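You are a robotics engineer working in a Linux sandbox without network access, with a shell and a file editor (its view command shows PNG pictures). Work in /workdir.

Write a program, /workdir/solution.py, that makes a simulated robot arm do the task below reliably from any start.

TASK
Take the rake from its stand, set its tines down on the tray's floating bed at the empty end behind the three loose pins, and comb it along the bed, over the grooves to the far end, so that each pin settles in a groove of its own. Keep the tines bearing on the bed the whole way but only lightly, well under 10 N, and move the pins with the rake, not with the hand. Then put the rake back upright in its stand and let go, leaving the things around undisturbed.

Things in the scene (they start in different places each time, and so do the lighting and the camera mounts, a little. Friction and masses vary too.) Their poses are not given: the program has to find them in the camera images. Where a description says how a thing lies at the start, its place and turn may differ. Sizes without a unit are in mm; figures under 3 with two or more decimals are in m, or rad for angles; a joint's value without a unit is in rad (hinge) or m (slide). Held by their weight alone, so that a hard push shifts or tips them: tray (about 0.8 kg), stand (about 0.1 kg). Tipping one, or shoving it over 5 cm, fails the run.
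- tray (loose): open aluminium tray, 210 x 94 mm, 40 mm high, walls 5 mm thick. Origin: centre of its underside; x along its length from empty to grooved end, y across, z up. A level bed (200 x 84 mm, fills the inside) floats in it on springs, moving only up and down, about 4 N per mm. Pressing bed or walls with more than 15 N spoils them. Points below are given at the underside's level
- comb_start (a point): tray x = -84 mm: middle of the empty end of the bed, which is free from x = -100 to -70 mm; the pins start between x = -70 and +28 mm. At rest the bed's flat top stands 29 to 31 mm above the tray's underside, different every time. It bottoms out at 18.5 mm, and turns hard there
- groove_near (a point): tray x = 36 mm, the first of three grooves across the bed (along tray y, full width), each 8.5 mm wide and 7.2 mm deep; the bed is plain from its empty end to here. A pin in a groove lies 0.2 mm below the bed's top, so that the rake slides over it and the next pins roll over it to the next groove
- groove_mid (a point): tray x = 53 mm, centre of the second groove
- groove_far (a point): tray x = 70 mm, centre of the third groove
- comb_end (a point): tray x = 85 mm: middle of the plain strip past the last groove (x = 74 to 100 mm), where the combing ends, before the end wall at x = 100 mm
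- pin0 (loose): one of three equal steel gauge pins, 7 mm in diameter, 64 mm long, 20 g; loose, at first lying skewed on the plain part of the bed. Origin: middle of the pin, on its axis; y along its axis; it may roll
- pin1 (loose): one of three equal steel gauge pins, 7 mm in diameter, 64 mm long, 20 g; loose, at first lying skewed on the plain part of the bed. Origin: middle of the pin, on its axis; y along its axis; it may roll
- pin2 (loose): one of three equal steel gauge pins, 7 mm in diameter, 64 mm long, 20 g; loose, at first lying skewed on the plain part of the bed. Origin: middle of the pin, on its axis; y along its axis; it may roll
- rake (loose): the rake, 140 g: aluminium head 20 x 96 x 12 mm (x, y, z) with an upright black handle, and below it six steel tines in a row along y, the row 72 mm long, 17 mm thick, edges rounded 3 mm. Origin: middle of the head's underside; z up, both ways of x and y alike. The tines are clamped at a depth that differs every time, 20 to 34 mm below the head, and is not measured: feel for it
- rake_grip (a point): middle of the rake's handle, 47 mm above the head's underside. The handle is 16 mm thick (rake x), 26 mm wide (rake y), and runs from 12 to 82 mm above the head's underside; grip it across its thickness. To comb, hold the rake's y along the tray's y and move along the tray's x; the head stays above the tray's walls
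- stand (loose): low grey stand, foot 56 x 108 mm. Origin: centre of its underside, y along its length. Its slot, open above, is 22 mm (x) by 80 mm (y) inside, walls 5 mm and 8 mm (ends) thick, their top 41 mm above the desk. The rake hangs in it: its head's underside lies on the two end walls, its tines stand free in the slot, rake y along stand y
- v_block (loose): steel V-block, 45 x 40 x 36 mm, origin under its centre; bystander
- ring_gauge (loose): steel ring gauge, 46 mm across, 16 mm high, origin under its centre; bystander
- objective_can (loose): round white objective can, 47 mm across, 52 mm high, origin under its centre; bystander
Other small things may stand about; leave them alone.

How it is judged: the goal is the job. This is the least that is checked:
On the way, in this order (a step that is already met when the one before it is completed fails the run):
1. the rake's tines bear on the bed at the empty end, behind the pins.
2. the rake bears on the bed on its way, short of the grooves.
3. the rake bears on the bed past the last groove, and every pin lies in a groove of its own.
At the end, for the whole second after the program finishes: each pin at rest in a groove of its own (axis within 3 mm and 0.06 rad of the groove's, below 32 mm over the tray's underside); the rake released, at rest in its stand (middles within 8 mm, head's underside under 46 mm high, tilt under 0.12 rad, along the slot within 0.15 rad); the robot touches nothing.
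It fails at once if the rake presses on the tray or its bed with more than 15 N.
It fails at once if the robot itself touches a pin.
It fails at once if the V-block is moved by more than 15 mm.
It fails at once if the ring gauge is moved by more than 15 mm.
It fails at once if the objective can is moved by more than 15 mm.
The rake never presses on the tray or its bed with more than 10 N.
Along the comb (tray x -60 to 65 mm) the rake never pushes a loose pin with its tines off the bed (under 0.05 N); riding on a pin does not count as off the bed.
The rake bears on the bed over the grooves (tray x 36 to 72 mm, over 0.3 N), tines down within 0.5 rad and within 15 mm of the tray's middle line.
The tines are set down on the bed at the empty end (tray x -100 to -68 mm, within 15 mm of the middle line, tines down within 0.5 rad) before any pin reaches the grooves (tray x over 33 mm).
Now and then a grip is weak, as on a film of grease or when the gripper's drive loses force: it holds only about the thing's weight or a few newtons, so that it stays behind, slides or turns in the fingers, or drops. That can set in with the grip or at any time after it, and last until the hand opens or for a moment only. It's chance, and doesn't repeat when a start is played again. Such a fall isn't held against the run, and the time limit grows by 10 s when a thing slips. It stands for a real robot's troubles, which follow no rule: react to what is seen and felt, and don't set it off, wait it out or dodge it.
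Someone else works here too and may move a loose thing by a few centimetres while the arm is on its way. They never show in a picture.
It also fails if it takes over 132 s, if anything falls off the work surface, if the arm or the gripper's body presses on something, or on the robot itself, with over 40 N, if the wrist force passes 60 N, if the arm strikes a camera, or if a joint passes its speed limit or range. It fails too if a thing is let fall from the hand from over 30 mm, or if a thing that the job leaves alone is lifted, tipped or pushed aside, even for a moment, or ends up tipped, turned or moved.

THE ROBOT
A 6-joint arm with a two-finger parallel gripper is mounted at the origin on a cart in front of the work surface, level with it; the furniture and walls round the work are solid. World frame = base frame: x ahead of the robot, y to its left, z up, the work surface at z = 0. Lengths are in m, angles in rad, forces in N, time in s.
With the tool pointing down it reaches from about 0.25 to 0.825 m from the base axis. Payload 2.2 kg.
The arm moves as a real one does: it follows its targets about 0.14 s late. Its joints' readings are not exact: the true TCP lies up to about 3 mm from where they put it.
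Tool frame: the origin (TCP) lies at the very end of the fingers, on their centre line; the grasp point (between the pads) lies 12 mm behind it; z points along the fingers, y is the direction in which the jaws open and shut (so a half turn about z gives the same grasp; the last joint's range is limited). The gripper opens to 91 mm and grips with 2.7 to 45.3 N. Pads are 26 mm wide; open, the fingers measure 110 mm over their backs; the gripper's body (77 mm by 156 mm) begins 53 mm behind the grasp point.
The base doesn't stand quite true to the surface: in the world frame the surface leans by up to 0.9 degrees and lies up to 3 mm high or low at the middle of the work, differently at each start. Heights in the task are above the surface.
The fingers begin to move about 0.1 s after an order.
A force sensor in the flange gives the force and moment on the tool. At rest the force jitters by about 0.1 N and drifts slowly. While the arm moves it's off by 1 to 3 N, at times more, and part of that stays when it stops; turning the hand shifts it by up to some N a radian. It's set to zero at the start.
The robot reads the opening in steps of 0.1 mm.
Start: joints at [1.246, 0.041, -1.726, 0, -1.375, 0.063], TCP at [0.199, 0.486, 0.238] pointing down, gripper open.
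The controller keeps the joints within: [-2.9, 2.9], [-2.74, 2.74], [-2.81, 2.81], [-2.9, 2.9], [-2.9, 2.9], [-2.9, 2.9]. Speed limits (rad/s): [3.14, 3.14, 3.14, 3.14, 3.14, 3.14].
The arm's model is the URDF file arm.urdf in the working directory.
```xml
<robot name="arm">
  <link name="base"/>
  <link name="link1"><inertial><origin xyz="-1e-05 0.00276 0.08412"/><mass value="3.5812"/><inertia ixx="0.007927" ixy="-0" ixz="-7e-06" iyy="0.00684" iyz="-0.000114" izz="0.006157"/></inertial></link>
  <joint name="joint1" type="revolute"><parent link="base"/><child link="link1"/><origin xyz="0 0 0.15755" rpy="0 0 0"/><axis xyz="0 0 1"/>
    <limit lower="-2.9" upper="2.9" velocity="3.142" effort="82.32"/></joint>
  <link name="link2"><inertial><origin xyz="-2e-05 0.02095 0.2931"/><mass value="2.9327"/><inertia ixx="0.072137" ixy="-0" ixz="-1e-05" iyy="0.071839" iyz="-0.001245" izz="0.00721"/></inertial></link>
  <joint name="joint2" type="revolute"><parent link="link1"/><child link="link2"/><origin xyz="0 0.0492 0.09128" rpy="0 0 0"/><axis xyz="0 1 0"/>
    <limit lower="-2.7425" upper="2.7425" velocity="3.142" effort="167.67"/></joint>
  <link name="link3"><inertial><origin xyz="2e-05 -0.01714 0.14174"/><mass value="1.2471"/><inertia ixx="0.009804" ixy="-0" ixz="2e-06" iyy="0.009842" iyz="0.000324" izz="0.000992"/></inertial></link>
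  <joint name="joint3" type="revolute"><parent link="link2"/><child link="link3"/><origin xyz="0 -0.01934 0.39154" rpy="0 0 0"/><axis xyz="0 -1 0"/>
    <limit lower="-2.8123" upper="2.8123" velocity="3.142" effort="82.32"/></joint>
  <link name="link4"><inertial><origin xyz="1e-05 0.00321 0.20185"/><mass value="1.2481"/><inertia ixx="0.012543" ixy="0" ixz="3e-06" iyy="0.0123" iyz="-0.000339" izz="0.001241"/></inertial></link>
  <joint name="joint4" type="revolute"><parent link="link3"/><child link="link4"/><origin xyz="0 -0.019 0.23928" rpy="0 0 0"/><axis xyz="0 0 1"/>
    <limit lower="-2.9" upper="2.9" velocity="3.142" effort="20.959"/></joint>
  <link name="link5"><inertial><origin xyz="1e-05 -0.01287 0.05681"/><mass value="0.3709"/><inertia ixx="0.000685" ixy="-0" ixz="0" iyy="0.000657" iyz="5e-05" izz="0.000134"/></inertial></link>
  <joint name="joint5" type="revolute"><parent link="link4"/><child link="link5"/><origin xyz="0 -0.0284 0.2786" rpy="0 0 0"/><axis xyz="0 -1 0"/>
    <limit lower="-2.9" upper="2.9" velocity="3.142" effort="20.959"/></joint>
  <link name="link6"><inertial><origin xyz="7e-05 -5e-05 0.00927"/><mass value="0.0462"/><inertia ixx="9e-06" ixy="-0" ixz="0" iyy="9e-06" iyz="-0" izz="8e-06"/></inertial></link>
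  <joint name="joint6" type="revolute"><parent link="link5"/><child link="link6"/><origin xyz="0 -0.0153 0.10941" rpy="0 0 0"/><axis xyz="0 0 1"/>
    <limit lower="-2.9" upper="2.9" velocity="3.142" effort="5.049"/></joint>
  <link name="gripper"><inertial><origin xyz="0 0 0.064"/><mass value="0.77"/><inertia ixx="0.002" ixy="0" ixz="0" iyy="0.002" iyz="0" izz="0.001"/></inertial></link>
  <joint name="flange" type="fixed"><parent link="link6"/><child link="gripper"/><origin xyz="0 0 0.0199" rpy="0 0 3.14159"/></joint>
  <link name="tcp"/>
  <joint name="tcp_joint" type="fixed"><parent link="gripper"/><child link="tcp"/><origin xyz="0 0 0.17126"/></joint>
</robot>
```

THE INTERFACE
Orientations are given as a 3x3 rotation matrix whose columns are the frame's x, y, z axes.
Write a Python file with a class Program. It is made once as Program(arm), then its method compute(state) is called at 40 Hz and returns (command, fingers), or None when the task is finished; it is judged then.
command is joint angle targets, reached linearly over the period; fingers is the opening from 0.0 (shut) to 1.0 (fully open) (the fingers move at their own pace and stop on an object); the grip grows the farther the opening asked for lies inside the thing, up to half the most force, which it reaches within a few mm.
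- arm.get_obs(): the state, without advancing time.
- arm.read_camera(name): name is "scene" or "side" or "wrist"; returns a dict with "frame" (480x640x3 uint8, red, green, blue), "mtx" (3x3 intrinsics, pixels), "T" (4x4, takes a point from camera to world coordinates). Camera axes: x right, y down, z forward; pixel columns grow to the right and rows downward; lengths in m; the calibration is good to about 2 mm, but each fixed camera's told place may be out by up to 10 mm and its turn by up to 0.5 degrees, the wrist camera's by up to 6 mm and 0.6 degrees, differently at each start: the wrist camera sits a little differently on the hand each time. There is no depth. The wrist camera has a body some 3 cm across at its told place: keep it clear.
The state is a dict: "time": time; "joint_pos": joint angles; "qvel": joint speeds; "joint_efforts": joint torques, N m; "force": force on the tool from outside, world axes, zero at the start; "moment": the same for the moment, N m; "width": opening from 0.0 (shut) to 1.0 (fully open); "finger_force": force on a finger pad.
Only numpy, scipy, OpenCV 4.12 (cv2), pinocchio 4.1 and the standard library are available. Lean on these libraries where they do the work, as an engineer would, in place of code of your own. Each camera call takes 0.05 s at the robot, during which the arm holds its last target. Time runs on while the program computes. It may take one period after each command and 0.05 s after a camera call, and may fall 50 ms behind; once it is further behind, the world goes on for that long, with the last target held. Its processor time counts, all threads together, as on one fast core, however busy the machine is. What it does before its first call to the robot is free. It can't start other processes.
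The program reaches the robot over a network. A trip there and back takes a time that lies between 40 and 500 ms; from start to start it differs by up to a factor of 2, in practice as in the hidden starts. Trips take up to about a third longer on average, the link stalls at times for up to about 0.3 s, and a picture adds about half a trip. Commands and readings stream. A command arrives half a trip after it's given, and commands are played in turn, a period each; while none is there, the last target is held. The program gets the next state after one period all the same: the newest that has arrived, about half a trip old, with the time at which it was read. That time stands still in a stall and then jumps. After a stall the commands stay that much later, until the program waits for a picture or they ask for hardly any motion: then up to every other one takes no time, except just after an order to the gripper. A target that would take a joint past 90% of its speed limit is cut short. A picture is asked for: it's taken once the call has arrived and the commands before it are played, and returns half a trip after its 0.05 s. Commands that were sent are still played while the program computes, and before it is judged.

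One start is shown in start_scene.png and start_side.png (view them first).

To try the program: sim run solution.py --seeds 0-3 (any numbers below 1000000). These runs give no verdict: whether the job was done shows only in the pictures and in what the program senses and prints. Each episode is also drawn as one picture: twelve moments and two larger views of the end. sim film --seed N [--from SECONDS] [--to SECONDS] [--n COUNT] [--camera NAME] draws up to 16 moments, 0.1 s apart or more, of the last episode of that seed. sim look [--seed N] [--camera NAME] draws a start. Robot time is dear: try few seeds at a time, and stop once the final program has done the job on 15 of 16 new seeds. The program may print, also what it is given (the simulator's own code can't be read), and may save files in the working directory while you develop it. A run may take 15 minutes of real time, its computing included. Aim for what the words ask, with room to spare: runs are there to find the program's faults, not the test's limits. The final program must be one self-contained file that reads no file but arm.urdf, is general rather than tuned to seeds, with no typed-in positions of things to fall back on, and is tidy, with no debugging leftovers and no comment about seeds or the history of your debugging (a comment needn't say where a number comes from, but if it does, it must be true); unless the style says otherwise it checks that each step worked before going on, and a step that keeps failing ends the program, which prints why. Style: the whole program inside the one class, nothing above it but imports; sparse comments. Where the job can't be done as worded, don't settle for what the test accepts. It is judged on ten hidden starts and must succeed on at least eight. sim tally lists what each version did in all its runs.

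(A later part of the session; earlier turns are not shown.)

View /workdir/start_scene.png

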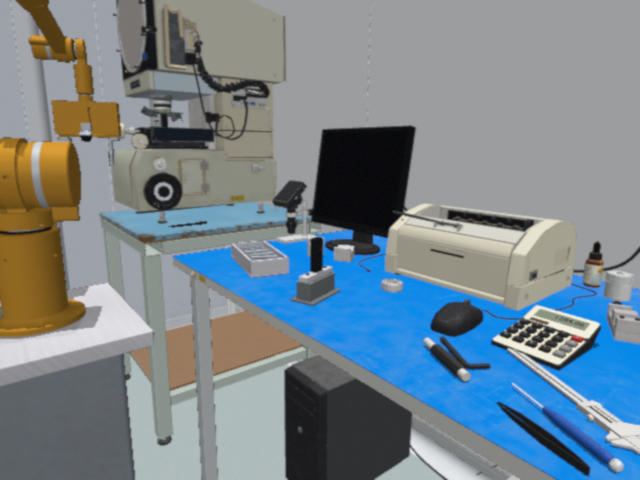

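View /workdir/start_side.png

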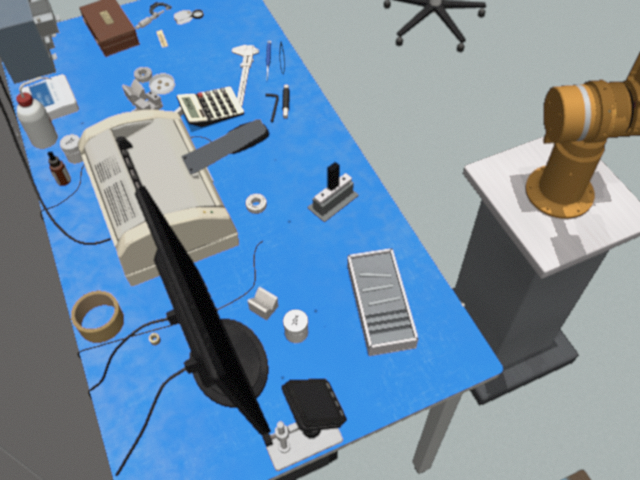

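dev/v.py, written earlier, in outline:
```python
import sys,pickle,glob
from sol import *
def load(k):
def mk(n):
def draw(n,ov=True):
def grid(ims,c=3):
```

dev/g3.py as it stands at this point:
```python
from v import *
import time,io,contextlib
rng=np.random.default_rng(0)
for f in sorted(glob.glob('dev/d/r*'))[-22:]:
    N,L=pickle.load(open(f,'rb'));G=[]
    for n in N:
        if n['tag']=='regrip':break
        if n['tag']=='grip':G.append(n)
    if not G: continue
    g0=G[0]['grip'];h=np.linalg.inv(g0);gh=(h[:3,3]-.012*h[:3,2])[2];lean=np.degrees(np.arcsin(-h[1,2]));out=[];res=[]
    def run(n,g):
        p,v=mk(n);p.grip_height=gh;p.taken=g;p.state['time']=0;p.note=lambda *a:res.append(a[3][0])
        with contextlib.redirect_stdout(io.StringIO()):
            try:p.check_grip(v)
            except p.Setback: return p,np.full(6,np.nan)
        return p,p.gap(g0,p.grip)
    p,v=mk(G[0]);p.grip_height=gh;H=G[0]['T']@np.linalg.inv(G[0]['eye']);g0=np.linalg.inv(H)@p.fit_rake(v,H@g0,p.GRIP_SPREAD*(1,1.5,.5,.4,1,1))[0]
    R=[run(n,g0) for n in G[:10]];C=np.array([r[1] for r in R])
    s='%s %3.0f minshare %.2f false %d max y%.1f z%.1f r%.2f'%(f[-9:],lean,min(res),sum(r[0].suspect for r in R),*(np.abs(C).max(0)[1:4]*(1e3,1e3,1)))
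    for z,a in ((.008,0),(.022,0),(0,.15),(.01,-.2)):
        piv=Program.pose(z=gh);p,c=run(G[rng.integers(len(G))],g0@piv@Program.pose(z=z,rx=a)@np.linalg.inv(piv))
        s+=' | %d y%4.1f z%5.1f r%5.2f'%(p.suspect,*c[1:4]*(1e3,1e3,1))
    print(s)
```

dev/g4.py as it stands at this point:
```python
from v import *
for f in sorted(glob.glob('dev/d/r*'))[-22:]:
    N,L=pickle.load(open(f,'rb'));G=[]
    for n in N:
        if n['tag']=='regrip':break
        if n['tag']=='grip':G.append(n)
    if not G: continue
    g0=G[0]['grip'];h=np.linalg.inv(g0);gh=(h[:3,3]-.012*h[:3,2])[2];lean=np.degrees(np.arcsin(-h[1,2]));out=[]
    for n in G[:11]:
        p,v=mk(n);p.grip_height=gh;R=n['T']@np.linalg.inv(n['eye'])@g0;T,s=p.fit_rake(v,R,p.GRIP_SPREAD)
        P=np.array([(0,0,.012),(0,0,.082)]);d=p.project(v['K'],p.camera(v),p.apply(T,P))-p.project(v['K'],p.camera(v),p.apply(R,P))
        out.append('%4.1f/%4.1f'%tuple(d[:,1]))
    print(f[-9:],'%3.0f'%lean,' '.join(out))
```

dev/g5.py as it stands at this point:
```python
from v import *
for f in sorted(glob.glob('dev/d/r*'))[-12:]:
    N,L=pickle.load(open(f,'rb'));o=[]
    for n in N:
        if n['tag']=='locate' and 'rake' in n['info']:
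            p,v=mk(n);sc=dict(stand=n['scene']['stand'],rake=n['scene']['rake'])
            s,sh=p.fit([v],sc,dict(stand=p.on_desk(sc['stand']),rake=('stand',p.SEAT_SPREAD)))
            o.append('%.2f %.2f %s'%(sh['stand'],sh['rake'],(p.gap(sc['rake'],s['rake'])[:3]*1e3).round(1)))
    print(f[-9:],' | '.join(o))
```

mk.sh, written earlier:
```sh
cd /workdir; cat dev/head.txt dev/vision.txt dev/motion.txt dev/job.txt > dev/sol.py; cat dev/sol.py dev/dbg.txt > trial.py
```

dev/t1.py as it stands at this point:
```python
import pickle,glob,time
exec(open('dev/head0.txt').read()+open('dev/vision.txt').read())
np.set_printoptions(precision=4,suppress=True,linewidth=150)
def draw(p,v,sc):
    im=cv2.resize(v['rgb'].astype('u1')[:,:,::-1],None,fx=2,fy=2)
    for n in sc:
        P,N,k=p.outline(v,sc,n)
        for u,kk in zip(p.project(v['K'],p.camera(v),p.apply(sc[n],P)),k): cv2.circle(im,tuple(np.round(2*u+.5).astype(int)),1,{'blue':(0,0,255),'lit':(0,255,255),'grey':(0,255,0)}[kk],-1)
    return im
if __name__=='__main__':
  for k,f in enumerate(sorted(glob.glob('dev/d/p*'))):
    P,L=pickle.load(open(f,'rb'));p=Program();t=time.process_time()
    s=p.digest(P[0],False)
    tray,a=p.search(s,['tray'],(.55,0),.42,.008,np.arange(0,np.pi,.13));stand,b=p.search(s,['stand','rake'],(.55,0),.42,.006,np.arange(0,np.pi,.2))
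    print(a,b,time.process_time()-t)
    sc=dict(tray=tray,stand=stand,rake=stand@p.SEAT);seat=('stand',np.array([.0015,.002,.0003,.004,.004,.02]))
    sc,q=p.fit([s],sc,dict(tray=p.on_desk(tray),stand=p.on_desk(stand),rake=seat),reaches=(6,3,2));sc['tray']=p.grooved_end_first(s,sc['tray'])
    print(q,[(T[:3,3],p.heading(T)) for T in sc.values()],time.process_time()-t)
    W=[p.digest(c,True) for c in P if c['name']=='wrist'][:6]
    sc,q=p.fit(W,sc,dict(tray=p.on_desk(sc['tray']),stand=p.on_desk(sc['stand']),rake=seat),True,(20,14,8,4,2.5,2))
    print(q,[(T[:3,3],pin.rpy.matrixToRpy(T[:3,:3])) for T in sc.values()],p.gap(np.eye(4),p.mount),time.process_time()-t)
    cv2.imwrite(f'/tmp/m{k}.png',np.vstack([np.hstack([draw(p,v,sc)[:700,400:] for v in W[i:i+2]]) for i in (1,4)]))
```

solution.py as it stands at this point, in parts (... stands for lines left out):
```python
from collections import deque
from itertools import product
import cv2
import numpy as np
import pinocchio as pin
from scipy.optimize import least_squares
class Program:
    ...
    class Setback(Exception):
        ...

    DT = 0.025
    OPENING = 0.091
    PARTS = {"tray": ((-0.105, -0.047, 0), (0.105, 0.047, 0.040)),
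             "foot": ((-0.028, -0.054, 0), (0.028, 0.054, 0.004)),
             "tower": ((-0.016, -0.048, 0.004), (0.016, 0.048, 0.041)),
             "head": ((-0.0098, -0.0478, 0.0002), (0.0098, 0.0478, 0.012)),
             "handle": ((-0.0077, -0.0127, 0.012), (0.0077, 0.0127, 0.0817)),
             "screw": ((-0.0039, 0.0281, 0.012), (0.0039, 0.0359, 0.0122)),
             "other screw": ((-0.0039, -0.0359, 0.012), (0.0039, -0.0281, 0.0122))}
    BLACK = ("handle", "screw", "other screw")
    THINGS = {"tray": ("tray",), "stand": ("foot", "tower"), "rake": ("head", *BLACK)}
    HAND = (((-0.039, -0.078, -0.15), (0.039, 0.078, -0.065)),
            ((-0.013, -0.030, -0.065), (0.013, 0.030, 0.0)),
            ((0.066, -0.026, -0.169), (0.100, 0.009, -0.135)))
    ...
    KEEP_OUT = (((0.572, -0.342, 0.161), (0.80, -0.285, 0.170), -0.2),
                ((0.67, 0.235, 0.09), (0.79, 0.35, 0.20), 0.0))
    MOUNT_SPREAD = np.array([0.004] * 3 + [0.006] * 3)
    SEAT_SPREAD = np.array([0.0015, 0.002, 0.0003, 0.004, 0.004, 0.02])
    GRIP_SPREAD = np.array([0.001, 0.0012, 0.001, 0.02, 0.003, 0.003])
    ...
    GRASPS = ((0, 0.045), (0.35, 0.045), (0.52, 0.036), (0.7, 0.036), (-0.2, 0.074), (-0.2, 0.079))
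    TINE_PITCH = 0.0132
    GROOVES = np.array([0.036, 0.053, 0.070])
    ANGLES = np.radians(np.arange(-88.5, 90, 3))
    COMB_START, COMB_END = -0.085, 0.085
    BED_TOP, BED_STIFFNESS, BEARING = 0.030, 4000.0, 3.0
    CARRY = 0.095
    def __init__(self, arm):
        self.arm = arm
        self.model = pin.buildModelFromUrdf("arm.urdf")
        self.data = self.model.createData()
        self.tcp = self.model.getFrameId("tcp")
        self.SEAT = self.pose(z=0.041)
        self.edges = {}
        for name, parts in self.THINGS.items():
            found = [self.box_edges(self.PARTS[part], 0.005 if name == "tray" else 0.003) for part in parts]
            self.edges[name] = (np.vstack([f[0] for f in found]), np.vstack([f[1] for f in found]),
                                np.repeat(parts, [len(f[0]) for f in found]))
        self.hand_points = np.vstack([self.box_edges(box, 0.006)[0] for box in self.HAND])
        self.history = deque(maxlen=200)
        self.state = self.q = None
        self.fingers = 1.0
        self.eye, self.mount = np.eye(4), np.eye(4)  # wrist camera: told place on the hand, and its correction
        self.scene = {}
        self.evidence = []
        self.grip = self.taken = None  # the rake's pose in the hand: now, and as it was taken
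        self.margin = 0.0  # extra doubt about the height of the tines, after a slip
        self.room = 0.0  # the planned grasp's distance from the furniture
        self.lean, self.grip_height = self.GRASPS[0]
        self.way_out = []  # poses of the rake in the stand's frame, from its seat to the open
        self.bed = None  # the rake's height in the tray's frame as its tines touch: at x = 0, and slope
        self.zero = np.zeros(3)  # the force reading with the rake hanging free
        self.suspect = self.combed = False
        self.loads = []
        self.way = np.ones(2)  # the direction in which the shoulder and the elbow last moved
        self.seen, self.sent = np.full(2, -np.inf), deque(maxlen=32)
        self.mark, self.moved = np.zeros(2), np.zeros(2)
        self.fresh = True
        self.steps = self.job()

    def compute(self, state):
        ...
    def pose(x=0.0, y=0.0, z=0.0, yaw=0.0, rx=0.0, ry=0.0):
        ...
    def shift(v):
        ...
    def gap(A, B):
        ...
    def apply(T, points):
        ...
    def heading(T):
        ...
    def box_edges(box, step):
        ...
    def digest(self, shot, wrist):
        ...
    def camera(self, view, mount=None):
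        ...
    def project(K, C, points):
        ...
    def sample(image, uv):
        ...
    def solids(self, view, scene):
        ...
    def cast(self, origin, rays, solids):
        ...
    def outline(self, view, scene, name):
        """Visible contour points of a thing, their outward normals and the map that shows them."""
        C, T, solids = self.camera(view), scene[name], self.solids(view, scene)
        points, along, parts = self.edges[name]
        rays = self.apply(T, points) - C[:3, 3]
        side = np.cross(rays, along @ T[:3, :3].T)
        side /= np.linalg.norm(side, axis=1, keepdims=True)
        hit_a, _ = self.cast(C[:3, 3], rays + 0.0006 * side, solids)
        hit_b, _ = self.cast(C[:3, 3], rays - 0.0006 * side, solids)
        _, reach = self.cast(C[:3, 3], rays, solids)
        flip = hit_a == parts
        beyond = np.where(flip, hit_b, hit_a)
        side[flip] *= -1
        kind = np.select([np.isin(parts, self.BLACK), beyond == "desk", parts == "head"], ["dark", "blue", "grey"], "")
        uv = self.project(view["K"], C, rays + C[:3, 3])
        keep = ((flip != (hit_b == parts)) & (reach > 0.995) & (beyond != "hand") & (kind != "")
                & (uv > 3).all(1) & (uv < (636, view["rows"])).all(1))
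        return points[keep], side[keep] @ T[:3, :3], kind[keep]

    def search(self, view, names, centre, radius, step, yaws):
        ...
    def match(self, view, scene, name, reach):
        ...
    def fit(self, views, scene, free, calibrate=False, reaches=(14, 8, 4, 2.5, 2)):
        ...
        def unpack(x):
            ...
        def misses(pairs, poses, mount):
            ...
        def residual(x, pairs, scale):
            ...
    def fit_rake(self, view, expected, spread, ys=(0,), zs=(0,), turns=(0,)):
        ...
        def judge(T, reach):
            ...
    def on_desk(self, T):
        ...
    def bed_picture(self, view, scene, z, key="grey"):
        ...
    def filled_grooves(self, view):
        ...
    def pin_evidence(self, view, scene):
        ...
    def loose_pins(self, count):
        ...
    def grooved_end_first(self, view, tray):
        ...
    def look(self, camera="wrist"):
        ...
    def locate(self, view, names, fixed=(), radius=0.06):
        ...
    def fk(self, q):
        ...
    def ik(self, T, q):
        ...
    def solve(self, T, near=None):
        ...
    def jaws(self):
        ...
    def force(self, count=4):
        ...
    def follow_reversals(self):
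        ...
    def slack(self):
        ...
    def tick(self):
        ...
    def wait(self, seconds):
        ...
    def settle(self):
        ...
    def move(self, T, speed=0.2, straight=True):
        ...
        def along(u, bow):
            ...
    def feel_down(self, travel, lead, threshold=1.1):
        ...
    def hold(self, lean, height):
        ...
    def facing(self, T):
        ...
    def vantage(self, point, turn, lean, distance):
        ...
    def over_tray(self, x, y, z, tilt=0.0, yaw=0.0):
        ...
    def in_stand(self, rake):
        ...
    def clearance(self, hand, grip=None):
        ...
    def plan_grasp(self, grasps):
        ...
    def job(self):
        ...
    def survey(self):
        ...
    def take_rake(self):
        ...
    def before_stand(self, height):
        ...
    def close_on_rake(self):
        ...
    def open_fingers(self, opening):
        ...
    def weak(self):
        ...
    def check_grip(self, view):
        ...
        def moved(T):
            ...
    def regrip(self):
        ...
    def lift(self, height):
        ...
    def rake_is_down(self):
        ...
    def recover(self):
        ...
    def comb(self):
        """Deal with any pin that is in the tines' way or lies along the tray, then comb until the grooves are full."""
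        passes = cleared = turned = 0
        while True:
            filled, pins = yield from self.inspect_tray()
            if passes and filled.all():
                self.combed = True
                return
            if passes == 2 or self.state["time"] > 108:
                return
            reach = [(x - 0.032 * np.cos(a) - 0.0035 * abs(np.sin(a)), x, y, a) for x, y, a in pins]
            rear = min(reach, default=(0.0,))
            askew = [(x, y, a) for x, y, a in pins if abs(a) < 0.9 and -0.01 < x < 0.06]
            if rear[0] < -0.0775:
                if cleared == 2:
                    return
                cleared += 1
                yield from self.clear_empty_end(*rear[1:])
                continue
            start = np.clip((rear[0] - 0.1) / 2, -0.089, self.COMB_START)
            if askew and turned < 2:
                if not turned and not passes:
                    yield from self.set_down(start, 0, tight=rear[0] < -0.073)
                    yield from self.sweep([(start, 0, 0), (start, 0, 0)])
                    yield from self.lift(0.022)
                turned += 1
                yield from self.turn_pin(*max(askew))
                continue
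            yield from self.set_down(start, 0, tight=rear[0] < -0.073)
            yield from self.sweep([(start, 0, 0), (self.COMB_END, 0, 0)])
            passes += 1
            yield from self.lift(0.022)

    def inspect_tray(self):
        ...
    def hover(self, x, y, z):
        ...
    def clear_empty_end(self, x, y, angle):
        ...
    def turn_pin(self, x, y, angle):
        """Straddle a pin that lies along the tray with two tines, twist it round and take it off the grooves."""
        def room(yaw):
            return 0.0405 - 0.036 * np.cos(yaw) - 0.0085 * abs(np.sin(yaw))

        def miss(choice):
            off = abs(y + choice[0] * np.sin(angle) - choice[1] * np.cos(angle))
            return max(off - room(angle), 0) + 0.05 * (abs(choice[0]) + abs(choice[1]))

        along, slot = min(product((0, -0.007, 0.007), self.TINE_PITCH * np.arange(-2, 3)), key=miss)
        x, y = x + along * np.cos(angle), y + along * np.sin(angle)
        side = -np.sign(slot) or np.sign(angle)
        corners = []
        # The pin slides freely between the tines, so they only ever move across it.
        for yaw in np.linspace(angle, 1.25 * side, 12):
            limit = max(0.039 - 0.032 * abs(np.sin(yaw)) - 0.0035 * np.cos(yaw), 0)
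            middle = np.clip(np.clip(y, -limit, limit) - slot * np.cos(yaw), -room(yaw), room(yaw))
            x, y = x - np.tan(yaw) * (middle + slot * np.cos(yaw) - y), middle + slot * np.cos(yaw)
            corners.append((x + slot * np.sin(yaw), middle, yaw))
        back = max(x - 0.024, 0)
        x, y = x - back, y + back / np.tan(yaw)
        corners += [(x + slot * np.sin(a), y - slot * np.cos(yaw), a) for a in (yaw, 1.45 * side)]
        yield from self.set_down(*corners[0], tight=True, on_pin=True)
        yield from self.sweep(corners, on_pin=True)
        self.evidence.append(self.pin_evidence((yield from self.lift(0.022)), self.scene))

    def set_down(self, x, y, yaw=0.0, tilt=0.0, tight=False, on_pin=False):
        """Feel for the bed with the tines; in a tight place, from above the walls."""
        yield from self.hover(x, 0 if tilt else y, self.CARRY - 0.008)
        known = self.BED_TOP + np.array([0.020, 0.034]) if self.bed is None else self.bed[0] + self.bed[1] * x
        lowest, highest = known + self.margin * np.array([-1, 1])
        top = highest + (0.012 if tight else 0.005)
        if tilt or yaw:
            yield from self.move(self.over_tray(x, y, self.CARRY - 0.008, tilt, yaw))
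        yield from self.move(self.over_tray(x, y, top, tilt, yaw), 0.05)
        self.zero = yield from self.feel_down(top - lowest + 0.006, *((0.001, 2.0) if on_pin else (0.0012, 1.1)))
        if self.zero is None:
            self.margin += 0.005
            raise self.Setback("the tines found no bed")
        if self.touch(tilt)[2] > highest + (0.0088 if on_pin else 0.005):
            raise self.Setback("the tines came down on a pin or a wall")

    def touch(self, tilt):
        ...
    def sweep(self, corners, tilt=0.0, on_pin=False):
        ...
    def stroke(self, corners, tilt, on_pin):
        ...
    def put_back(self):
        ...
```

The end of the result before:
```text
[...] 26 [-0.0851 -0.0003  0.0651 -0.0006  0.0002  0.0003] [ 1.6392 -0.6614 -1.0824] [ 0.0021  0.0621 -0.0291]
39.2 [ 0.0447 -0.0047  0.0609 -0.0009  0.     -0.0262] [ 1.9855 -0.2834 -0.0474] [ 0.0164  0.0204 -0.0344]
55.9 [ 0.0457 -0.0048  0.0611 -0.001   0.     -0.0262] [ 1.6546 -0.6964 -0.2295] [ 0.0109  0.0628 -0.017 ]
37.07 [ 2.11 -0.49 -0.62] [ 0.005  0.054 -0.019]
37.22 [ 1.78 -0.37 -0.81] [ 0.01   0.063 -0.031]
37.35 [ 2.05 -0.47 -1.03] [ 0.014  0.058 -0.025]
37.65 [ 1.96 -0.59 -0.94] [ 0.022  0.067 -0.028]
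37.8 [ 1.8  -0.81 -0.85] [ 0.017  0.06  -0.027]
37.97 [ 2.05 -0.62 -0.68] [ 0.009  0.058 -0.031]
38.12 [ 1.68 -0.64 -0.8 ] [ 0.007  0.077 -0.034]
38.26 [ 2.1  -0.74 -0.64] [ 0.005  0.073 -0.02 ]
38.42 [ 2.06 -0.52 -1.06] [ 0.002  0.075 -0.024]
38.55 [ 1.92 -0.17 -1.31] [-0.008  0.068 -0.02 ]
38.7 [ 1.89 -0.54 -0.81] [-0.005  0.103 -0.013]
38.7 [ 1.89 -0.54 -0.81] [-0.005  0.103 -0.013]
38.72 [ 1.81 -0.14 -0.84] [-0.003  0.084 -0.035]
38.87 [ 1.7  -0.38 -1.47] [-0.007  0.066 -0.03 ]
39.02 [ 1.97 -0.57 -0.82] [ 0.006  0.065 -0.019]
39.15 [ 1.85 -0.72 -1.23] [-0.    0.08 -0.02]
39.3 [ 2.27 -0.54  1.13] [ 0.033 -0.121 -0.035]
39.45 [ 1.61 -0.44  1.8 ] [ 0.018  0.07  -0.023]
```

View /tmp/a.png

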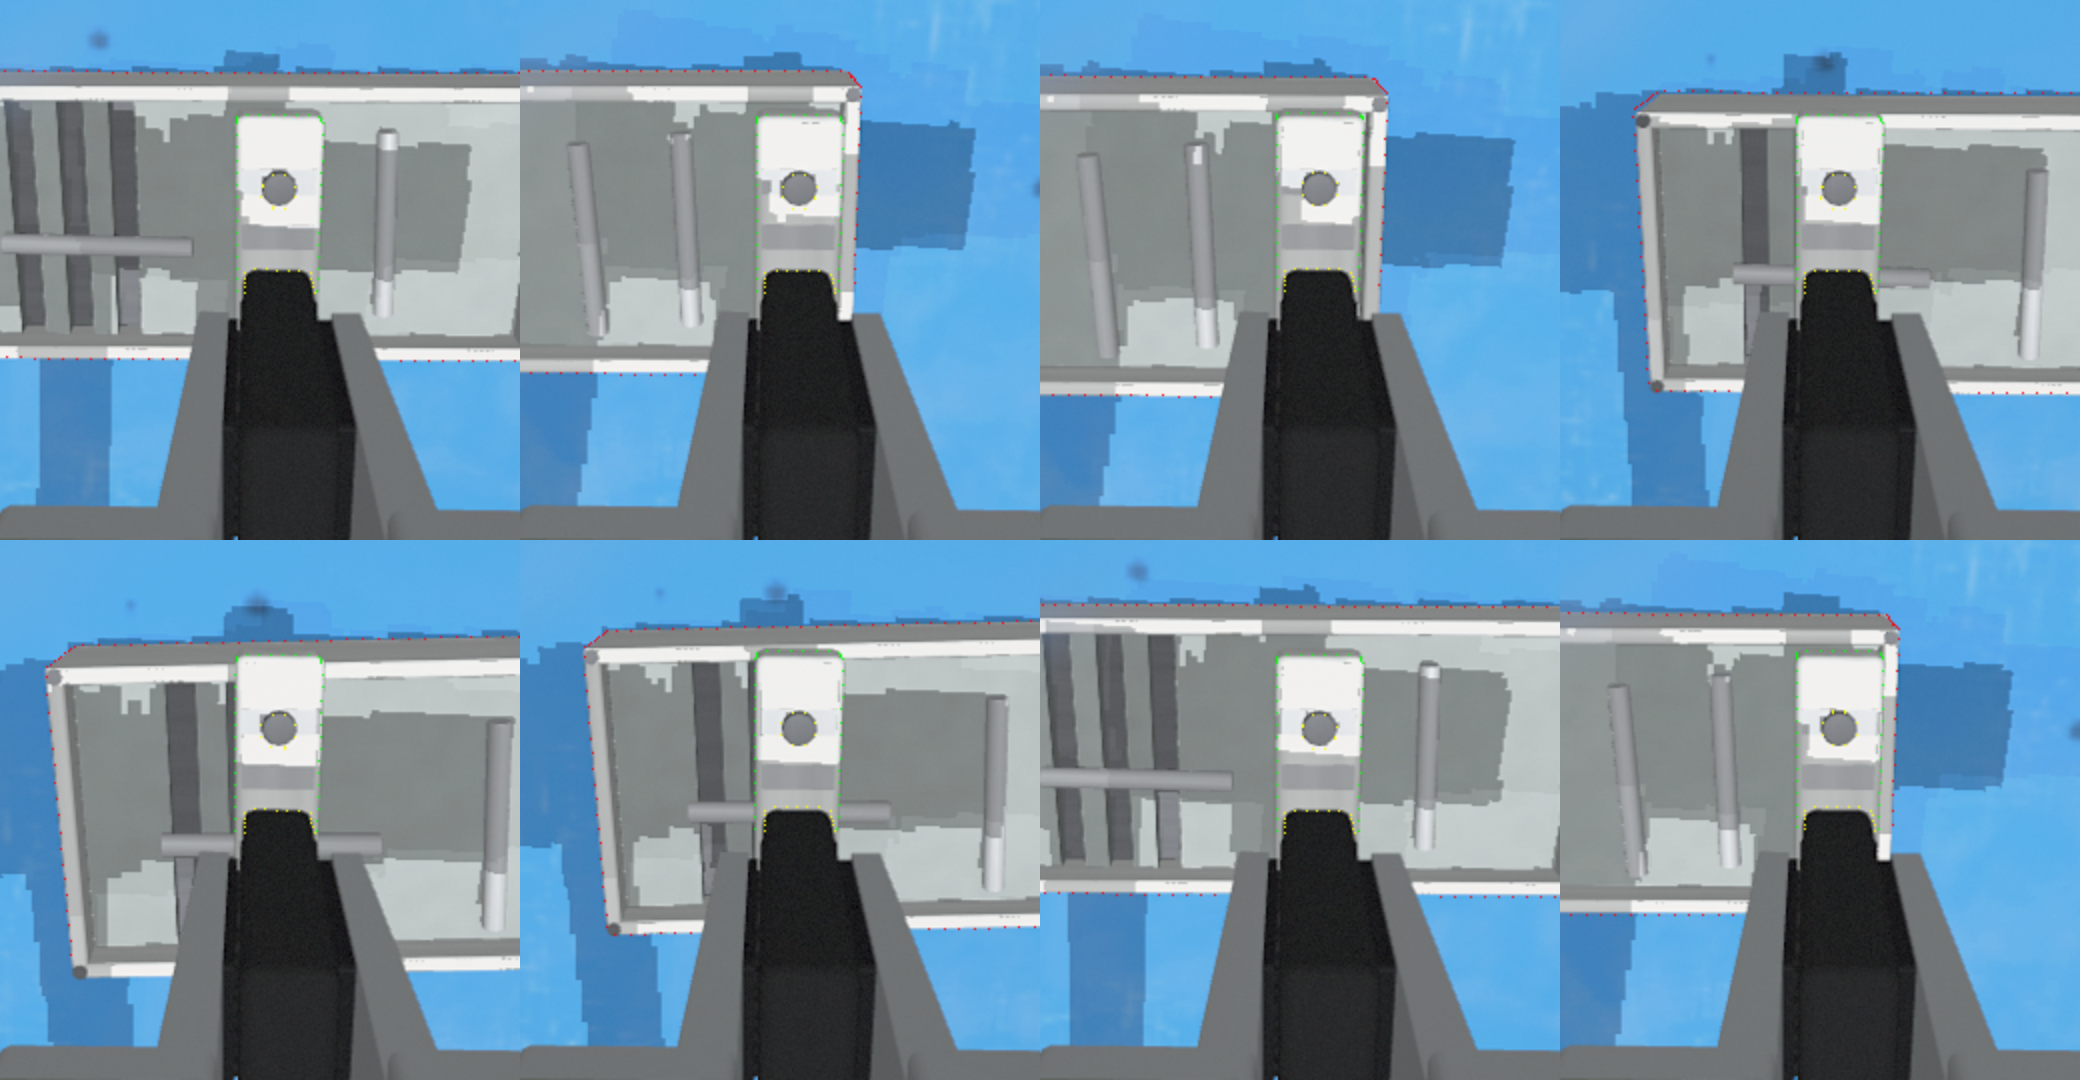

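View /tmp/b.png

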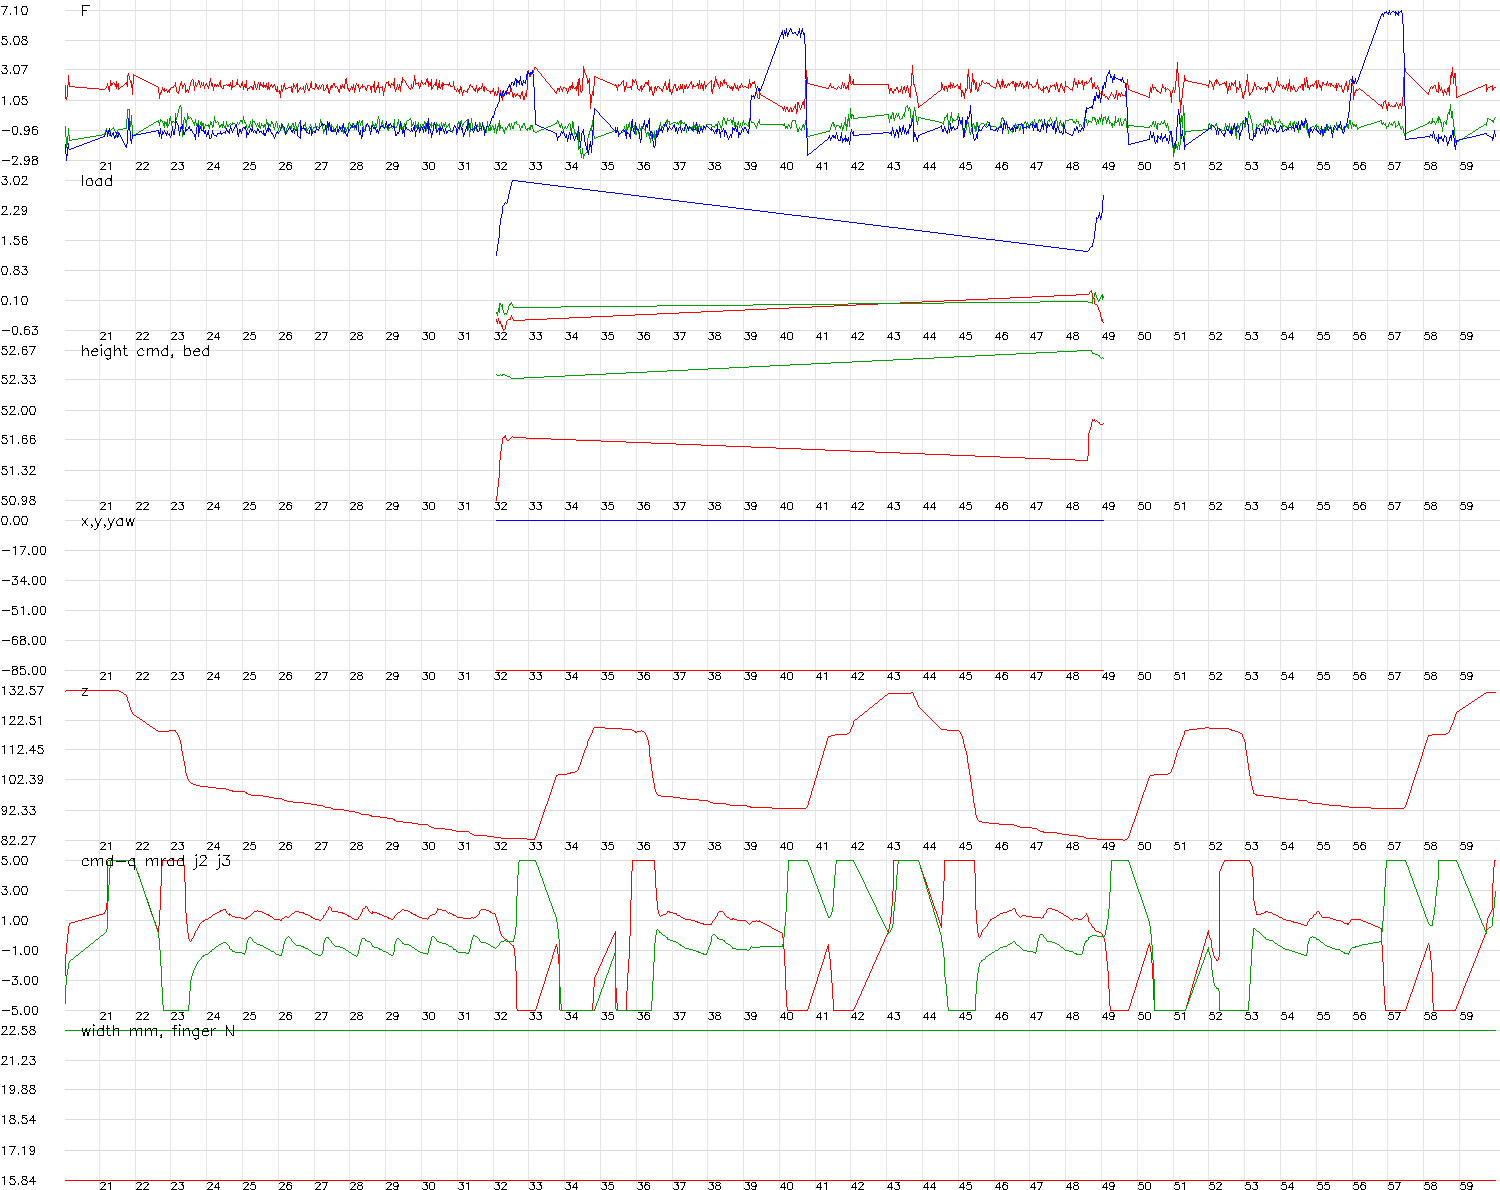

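```bash
cd /workdir && cat > dev/g6.py <<'E'
from v import *
ims=[]
for k in ('293672','018735','714509','649214','273241','766336'):
    N,L=load(k);G=[n for n in N if n['tag']=='grip'];lo=[n for n in N if n['tag']=='locate' and 'rake' in n['info']][2]
    for n in (lo,G[0],G[-3]):
        p,v=mk(n);R=n['scene']['rake'];C=p.camera(v)
        y,x=np.mgrid[-54:-8:.1,-13:13:.1]*1e-3
        im=p.sample(np.ascontiguousarray(n['frame'][...,::-1]).astype('f4'),p.project(v['K'],C,p.apply(R,np.dstack([x,y,0*x+.012]))));im=(255*(np.nan_to_num(im)/255)**.7).astype('u1')
        for yy in (-48,-36,-28,-13): im[int((yy+54)*10),::4]=(0,0,255)
        ims.append(im)
cv2.imwrite('/tmp/a.png',grid(ims,6))
E
python dev/g6.py
```

View /tmp/a.png

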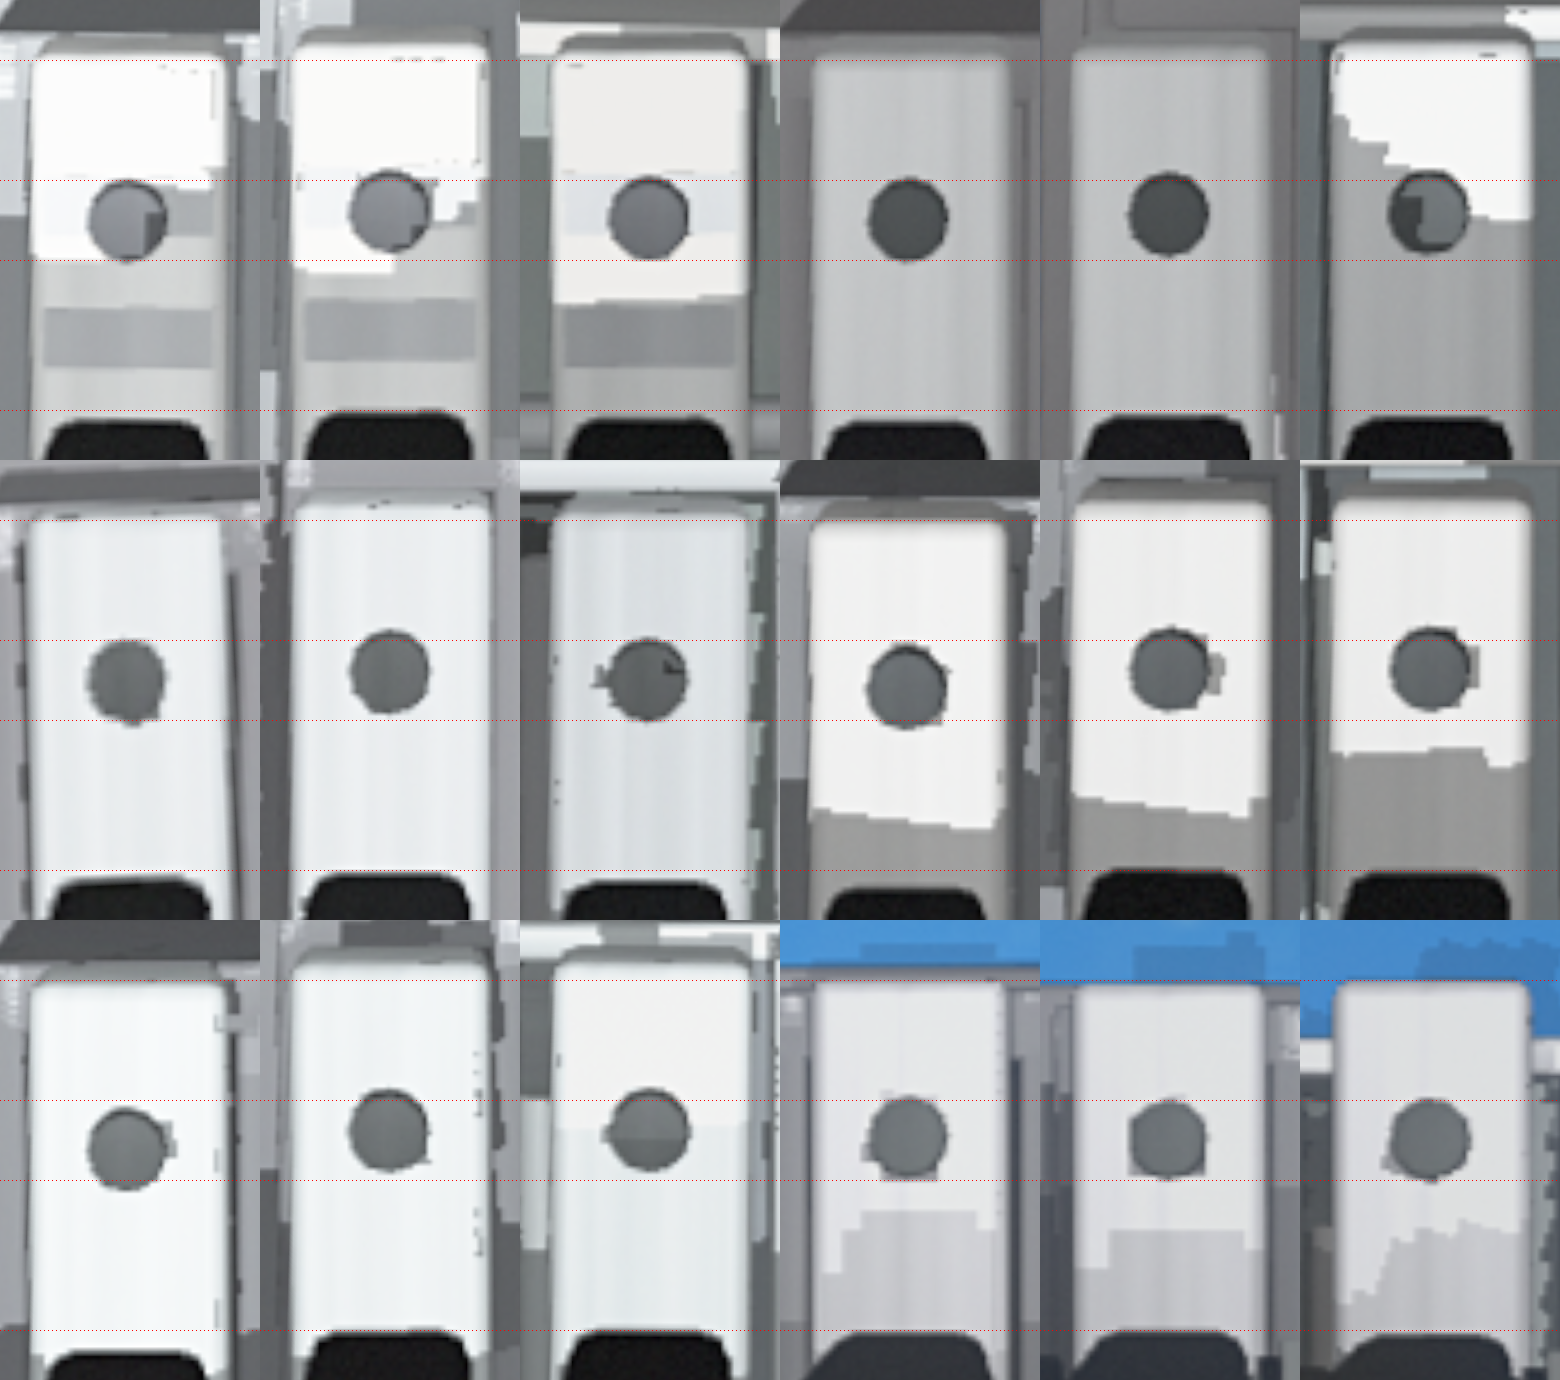

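```bash
cd /workdir && python - <<'E'
v=open('dev/vision.txt').read()
old='''        kind = np.select([np.isin(parts, self.BLACK), beyond == "desk", parts == "head"], ["dark", "blue", "grey"], "")
'''
assert old in v
v=v.replace(old,'''        flank = (parts == "head") & (along[:, 0] == 0)  # the head's ends show two edges, easily confused
        kind = np.select([np.isin(parts, self.BLACK), beyond == "desk", flank], ["dark", "blue", "grey"], "")
''')
open('dev/vision.txt','w').write(v)
h=open('dev/head.txt').read()
h=h.replace("((-0.0077, -0.0127, 0.012), (0.0077","((-0.0077, -0.0127, 0.013), (0.0077").replace("0.0122","0.0128")
h=h.replace("self.suspect = self.combed = False","self.suspect = self.touched = self.combed = False")
open('dev/head.txt','w').write(h)
j=open('dev/job.txt').read()
j=j.replace('''                if not turned and not passes:
                    yield from self.set_down(start, 0, tight=rear[0] < -0.073)
                    yield from self.sweep([(start, 0, 0), (start, 0, 0)])
                    yield from self.lift(0.022)
''','''                if not self.touched:  # the plain end gives the bed's height, to tell it from the pin's
                    yield from self.set_down(start, 0, tight=rear[0] < -0.073)
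                    yield from self.sweep([(start, 0, 0), (start, 0, 0)])
                    yield from self.lift(0.022)
                    self.touched = True
''')
a=j.index('        yield from self.move(self.over_tray(x, y, top, tilt, yaw), 0.05)');b=j.index('    def touch')
j=j[:a]+'''        for _ in range(3 if on_pin else 1):
            yield from self.move(self.over_tray(x, y, top, tilt, yaw), 0.05)
            self.zero = yield from self.feel_down(top - lowest + 0.006, *((0.001, 2.0) if on_pin else (0.0012, 1.1)))
            if self.zero is None:
                self.margin += 0.005
                raise self.Setback("the tines found no bed")
            if self.touch(tilt)[2] < highest + (0.0078 if on_pin else 0.005):
                return y
            yield from self.move(self.over_tray(x, y, top, tilt, yaw), 0.05)
            y -= 0.0015 * np.sign(y)
        raise self.Setback("the tines came down on a pin or a wall")

'''+j[b:]
j=j.replace('''        """Feel for the bed with the tines; in a tight place, from above the walls."""''','''        """Feel for the bed with the tines; in a tight place, from above the walls. Returns the y where they landed."""''')
j=j.replace('''        yield from self.set_down(*corners[0], tight=True, on_pin=True)
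''','''        landed = yield from self.set_down(*corners[0], tight=True, on_pin=True)
        corners[0] = (corners[0][0], landed, angle)
''')
open('dev/job.txt','w').write(j)
E
sh dev/mk.sh; python dev/g3.py; python dev/g4.py | tail -14;  python dev/g5.py | tail -6
```

```text
979975.pk   0 minshare 0.83 false 0 max y0.5 z0.8 r0.01 | 1 y 0.2 z  1.5 r 0.03 | 1 y 0.1 z  1.3 r 0.02 | 1 y-0.1 z  3.4 r 0.05 | 0 y-6.8 z  9.7 r-0.17
076196.pk   0 minshare 0.95 false 0 max y0.7 z0.9 r0.02 | 1 y-0.8 z  2.9 r 0.00 | 1 y 0.2 z  1.2 r 0.02 | 1 y 0.2 z  0.1 r 0.01 | 0 y-6.9 z 10.1 r-0.18
206602.pk  40 minshare 0.78 false 0 max y1.7 z1.1 r0.02 | 0 y 0.3 z  5.9 r-0.02 | 0 y 2.0 z 22.4 r 0.03 | 1 y-1.0 z -1.5 r-0.01 | 1 y-0.2 z  2.1 r-0.01
262666.pk  65 minshare 0.97 false 0 max y0.5 z0.5 r0.01 | 1 y-0.6 z -0.3 r-0.01 | 1 y-0.2 z  1.1 r-0.02 | 1 y-0.5 z -0.4 r-0.00 | 1 y-0.3 z  0.9 r-0.02
273241.pk   0 minshare 0.94 false 0 max y0.4 z0.6 r0.01 | 1 y-0.1 z  1.7 r 0.02 | 1 y 0.3 z  0.7 r 0.02 | 1 y 0.6 z -0.7 r 0.02 | 0 y-6.9 z 10.1 r-0.18
558126.pk -11 minshare 0.99 false 0 max y0.5 z0.4 r0.01 | 1 y-0.1 z -0.0 r-0.00 | 1 y 0.2 z  1.4 r 0.02 | 1 y 0.3 z  0.6 r 0.01 | 1 y-0.2 z  1.8 r 0.02
566439.pk  40 minshare 0.99 false 0 max y1.4 z2.0 r0.01 | 1 y 1.1 z -2.8 r 0.01 | 1 y 0.8 z -7.3 r 0.02 | 1 y 0.9 z -3.9 r 0.01 | 1 y 0.5 z  1.8 r-0.00
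571896.pk  40 minshare 0.79 false 0 max y0.4 z0.4 r0.00 | 1 y 0.8 z 14.3 r-0.06 | 1 y 3.1 z 20.9 r 0.00 | 1 y 1.1 z  4.1 r-0.01 | 1 y 3.3 z 24.4 r-0.00
644081.pk   0 minshare 0.91 false 0 max y0.2 z0.2 r0.00 | 1 y-0.4 z  1.7 r 0.01 | 1 y-0.3 z  1.9 r 0.02 | 1 y-0.2 z  0.0 r-0.00 | 0 y-8.1 z 11.2 r-0.20
649214.pk   0 minshare 0.92 false 0 max y0.3 z0.2 r0.01 | 1 y 0.1 z -0.5 r-0.00 | 1 y 0.6 z -2.2 r-0.02 | 1 y 0.2 z -0.2 r 0.00 | 0 y-7.6 z 10.5 r-0.18
677225.pk   0 minshare 0.94 false 0 max y0.7 z0.6 r0.01 | 1 y 0.8 z -1.3 r 0.02 | 1 y 0.9 z -1.7 r 0.01 | 1 y 1.4 z  0.7 r 0.08 | 0 y-6.8 z 10.2 r-0.18
705700.pk   0 minshare 0.95 false 0 max y0.3 z0.5 r0.01 | 1 y-0.1 z -0.0 r-0.00 | 1 y 0.1 z  1.7 r 0.03 | 1 y 0.2 z  0.1 r 0.01 | 0 y-8.0 z 11.2 r-0.19
714004.pk   0 minshare 0.85 false 0 max y0.5 z0.8 r0.01 | 1 y-1.2 z  4.8 r 0.02 | 1 y 0.2 z  0.7 r 0.02 | 1 y 0.7 z -0.3 r 0.02 | 0 y-7.5 z 10.7 r-0.18
739579.pk  20 minshare 0.91 false 0 max y0.2 z0.6 r0.01 | 1 y 0.3 z -1.0 r 0.01 | 1 y 0.1 z -0.8 r 0.01 | 1 y-0.1 z  0.2 r-0.00 | 1 y 0.1 z  1.8 r 0.02
766929.pk   0 minshare 0.81 false 0 max y0.8 z1.2 r0.01 | 1 y-0.3 z -0.2 r-0.00 | 1 y 0.3 z -0.1 r 0.01 | 1 y 0.5 z -1.1 r-0.00 | 0 y-7.3 z 10.8 r-0.18
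780859.pk  40 minshare 0.86 false 0 max y0.2 z0.4 r0.01 | 1 y 0.1 z  0.4 r-0.00 | 1 y 0.0 z  0.2 r-0.00 | 1 y-0.1 z  2.1 r-0.02 | 1 y-0.1 z -0.2 r-0.01
714509.pk   0 minshare 0.95 false 0 max y0.3 z0.6 r0.01 | 1 y 0.1 z -0.8 r 0.00 | 1 y 0.6 z -1.6 r 0.01 | 1 y 0.5 z  4.9 r 0.11 | 0 y-6.9 z 10.2 r-0.18
717543.pk  40 minshare 0.85 false 0 max y0.3 z0.7 r0.01 | 0 y-0.1 z  7.0 r-0.01 | 1 y-0.5 z -1.5 r-0.01 | 1 y-0.1 z  2.1 r-0.02 | 1 y-0.1 z -4.4 r 0.01
766336.pk  20 minshare 0.87 false 0 max y1.2 z2.1 r0.01 | 1 y 1.1 z -4.2 r 0.00 | 1 y 1.1 z -4.3 r 0.00 | 1 y 1.0 z -0.6 r 0.01 | 1 y-0.0 z  2.2 r 0.01
931263.pk  -0 minshare 0.98 false 2 max y0.4 z38.6 r0.03 | 1 y-0.3 z-34.5 r 0.05 | 1 y-0.6 z-26.0 r 0.06 | 1 y 0.4 z-33.9 r-0.00 | 1 y-0.6 z-29.3 r 0.09
018735.pk  -0 minshare 0.54 false 2 max y6.4 z15.9 r0.07 | 1 y-6.0 z  7.3 r-0.06 | 1 y-0.2 z-14.7 r 0.03 | 1 y 0.1 z -0.5 r-0.00 | 0 y-7.3 z 10.6 r-0.19
293672.pk  -0 minshare 0.93 false 0 max y0.4 z0.3 r0.01 | 1 y 0.2 z -1.4 r-0.01 | 1 y-0.3 z  2.1 r 0.03 | 1 y 0.6 z  0.2 r 0.02 | 0 y-6.5 z  9.5 r-0.17
644081.pk   0 -0.4/ 0.8 -0.3/ 0.9 -0.0/ 0.8 -0.0/ 0.8  0.0/ 0.8 -0.2/ 0.8
649214.pk   0  1.7/ 1.2  1.5/ 1.3  1.7/ 1.3  1.9/ 0.6  1.8/ 0.7  2.0/ 1.3
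677225.pk   0  2.3/ 0.5  2.6/-0.2  2.1/-0.1  2.6/ 2.5  2.7/ 0.2  2.8/ 0.3  2.4/ 1.2  2.4/ 0.1  2.5/ 1.3  3.0/ 1.4  2.8/ 1.1
705700.pk   0  1.6/ 2.5  1.6/ 2.2  1.2/ 2.3  1.8/ 1.4  1.8/ 1.5  1.8/ 1.4
714004.pk   0 -2.0/-4.3 -1.9/-4.9 -2.7/-3.1 -1.7/-4.6 -1.7/-4.9 -1.8/-4.2
739579.pk  20  1.1/-1.2  1.3/-1.1  1.1/-1.1  1.1/-1.0  1.3/-1.1  1.1/-1.0  1.1/-1.0  1.2/-1.0  1.1/-1.1  1.0/-0.6
766929.pk   0  0.1/-2.8 -0.2/-1.5 -0.3/-0.2  0.2/-2.1  0.0/-1.7  0.2/-2.0
780859.pk  40  3.2/ 7.2  3.2/ 7.3  3.2/ 7.0  3.2/ 7.0  3.2/ 7.3  3.1/ 6.9  3.2/ 7.1  2.9/ 7.9  3.2/ 7.0  3.2/ 7.0  3.1/ 7.3
714509.pk   0  0.5/-1.5  0.1/-1.8 -0.3/-1.6  0.2/ 0.5  0.2/-2.0  0.2/-0.7
717543.pk  40  0.2/ 3.2  0.1/ 4.5  0.3/ 3.5  0.3/ 3.1  0.1/ 3.4 -0.0/ 3.2
766336.pk  20  0.4/-1.9  0.6/-2.0  0.7/-2.1  2.8/-0.8  2.6/-0.4  2.6/-1.1  2.4/-1.0  2.3/-0.8  1.2/-2.0
931263.pk  -0  0.2/-0.7  2.9/-0.5
018735.pk  -0  0.2/ 0.1  0.3/ 0.1  1.4/ 2.6 -1.4/ 1.6 -1.4/ 1.9
293672.pk  -0  0.3/-1.3  0.2/-1.4  0.4/-1.5  0.3/-0.1  0.2/-1.3  0.3/-1.3  0.2/-0.1  0.5/-1.3  0.0/-1.4  0.2/-1.2  0.2/-1.4
714509.pk 0.19 0.24 [ 0.1  0.1 -0. ] | 1.00 0.97 [0.2 0.2 0.4] | 1.00 0.99 [-0.   0.1 -0.1] | 1.00 0.98 [ 0.   0.3 -0.1] | 0.99 0.99 [-0.  0. -0.]
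717543.pk 0.99 0.87 [ 0.1 -0.  -0.2] | 1.00 0.94 [-0.  -0.1 -0.6] | 1.00 0.84 [0.  0.1 0.2] | 0.99 0.94 [-0.   0.  -0.1]
766336.pk 1.00 1.00 [0.1 1.  0.3] | 1.00 0.99 [-0. -0. -0.] | 0.99 0.95 [ 0.   0.  -0.1] | 1.00 1.00 [ 0.  -0.  -0.1]
931263.pk 1.00 0.90 [ 0.  -0.1 -0.3] | 1.00 0.98 [ 0.  -0.2  0.1] | 1.00 0.99 [ 0.   0.2 -0.1] | 1.00 0.99 [ 0.   0.1 -0.1]
018735.pk 0.99 0.96 [ 0.1 -0.1 -0.1] | 1.00 0.97 [-0.   0.2 -0.1] | 1.00 0.96 [-0.   0.3 -0. ] | 0.98 0.99 [ 0.   0.2 -0.1]
293672.pk 0.99 0.96 [-0.   0.1  0. ] | 1.00 0.99 [-0.  -0.1  0. ] | 1.00 0.96 [0.  0.1 0. ]
```

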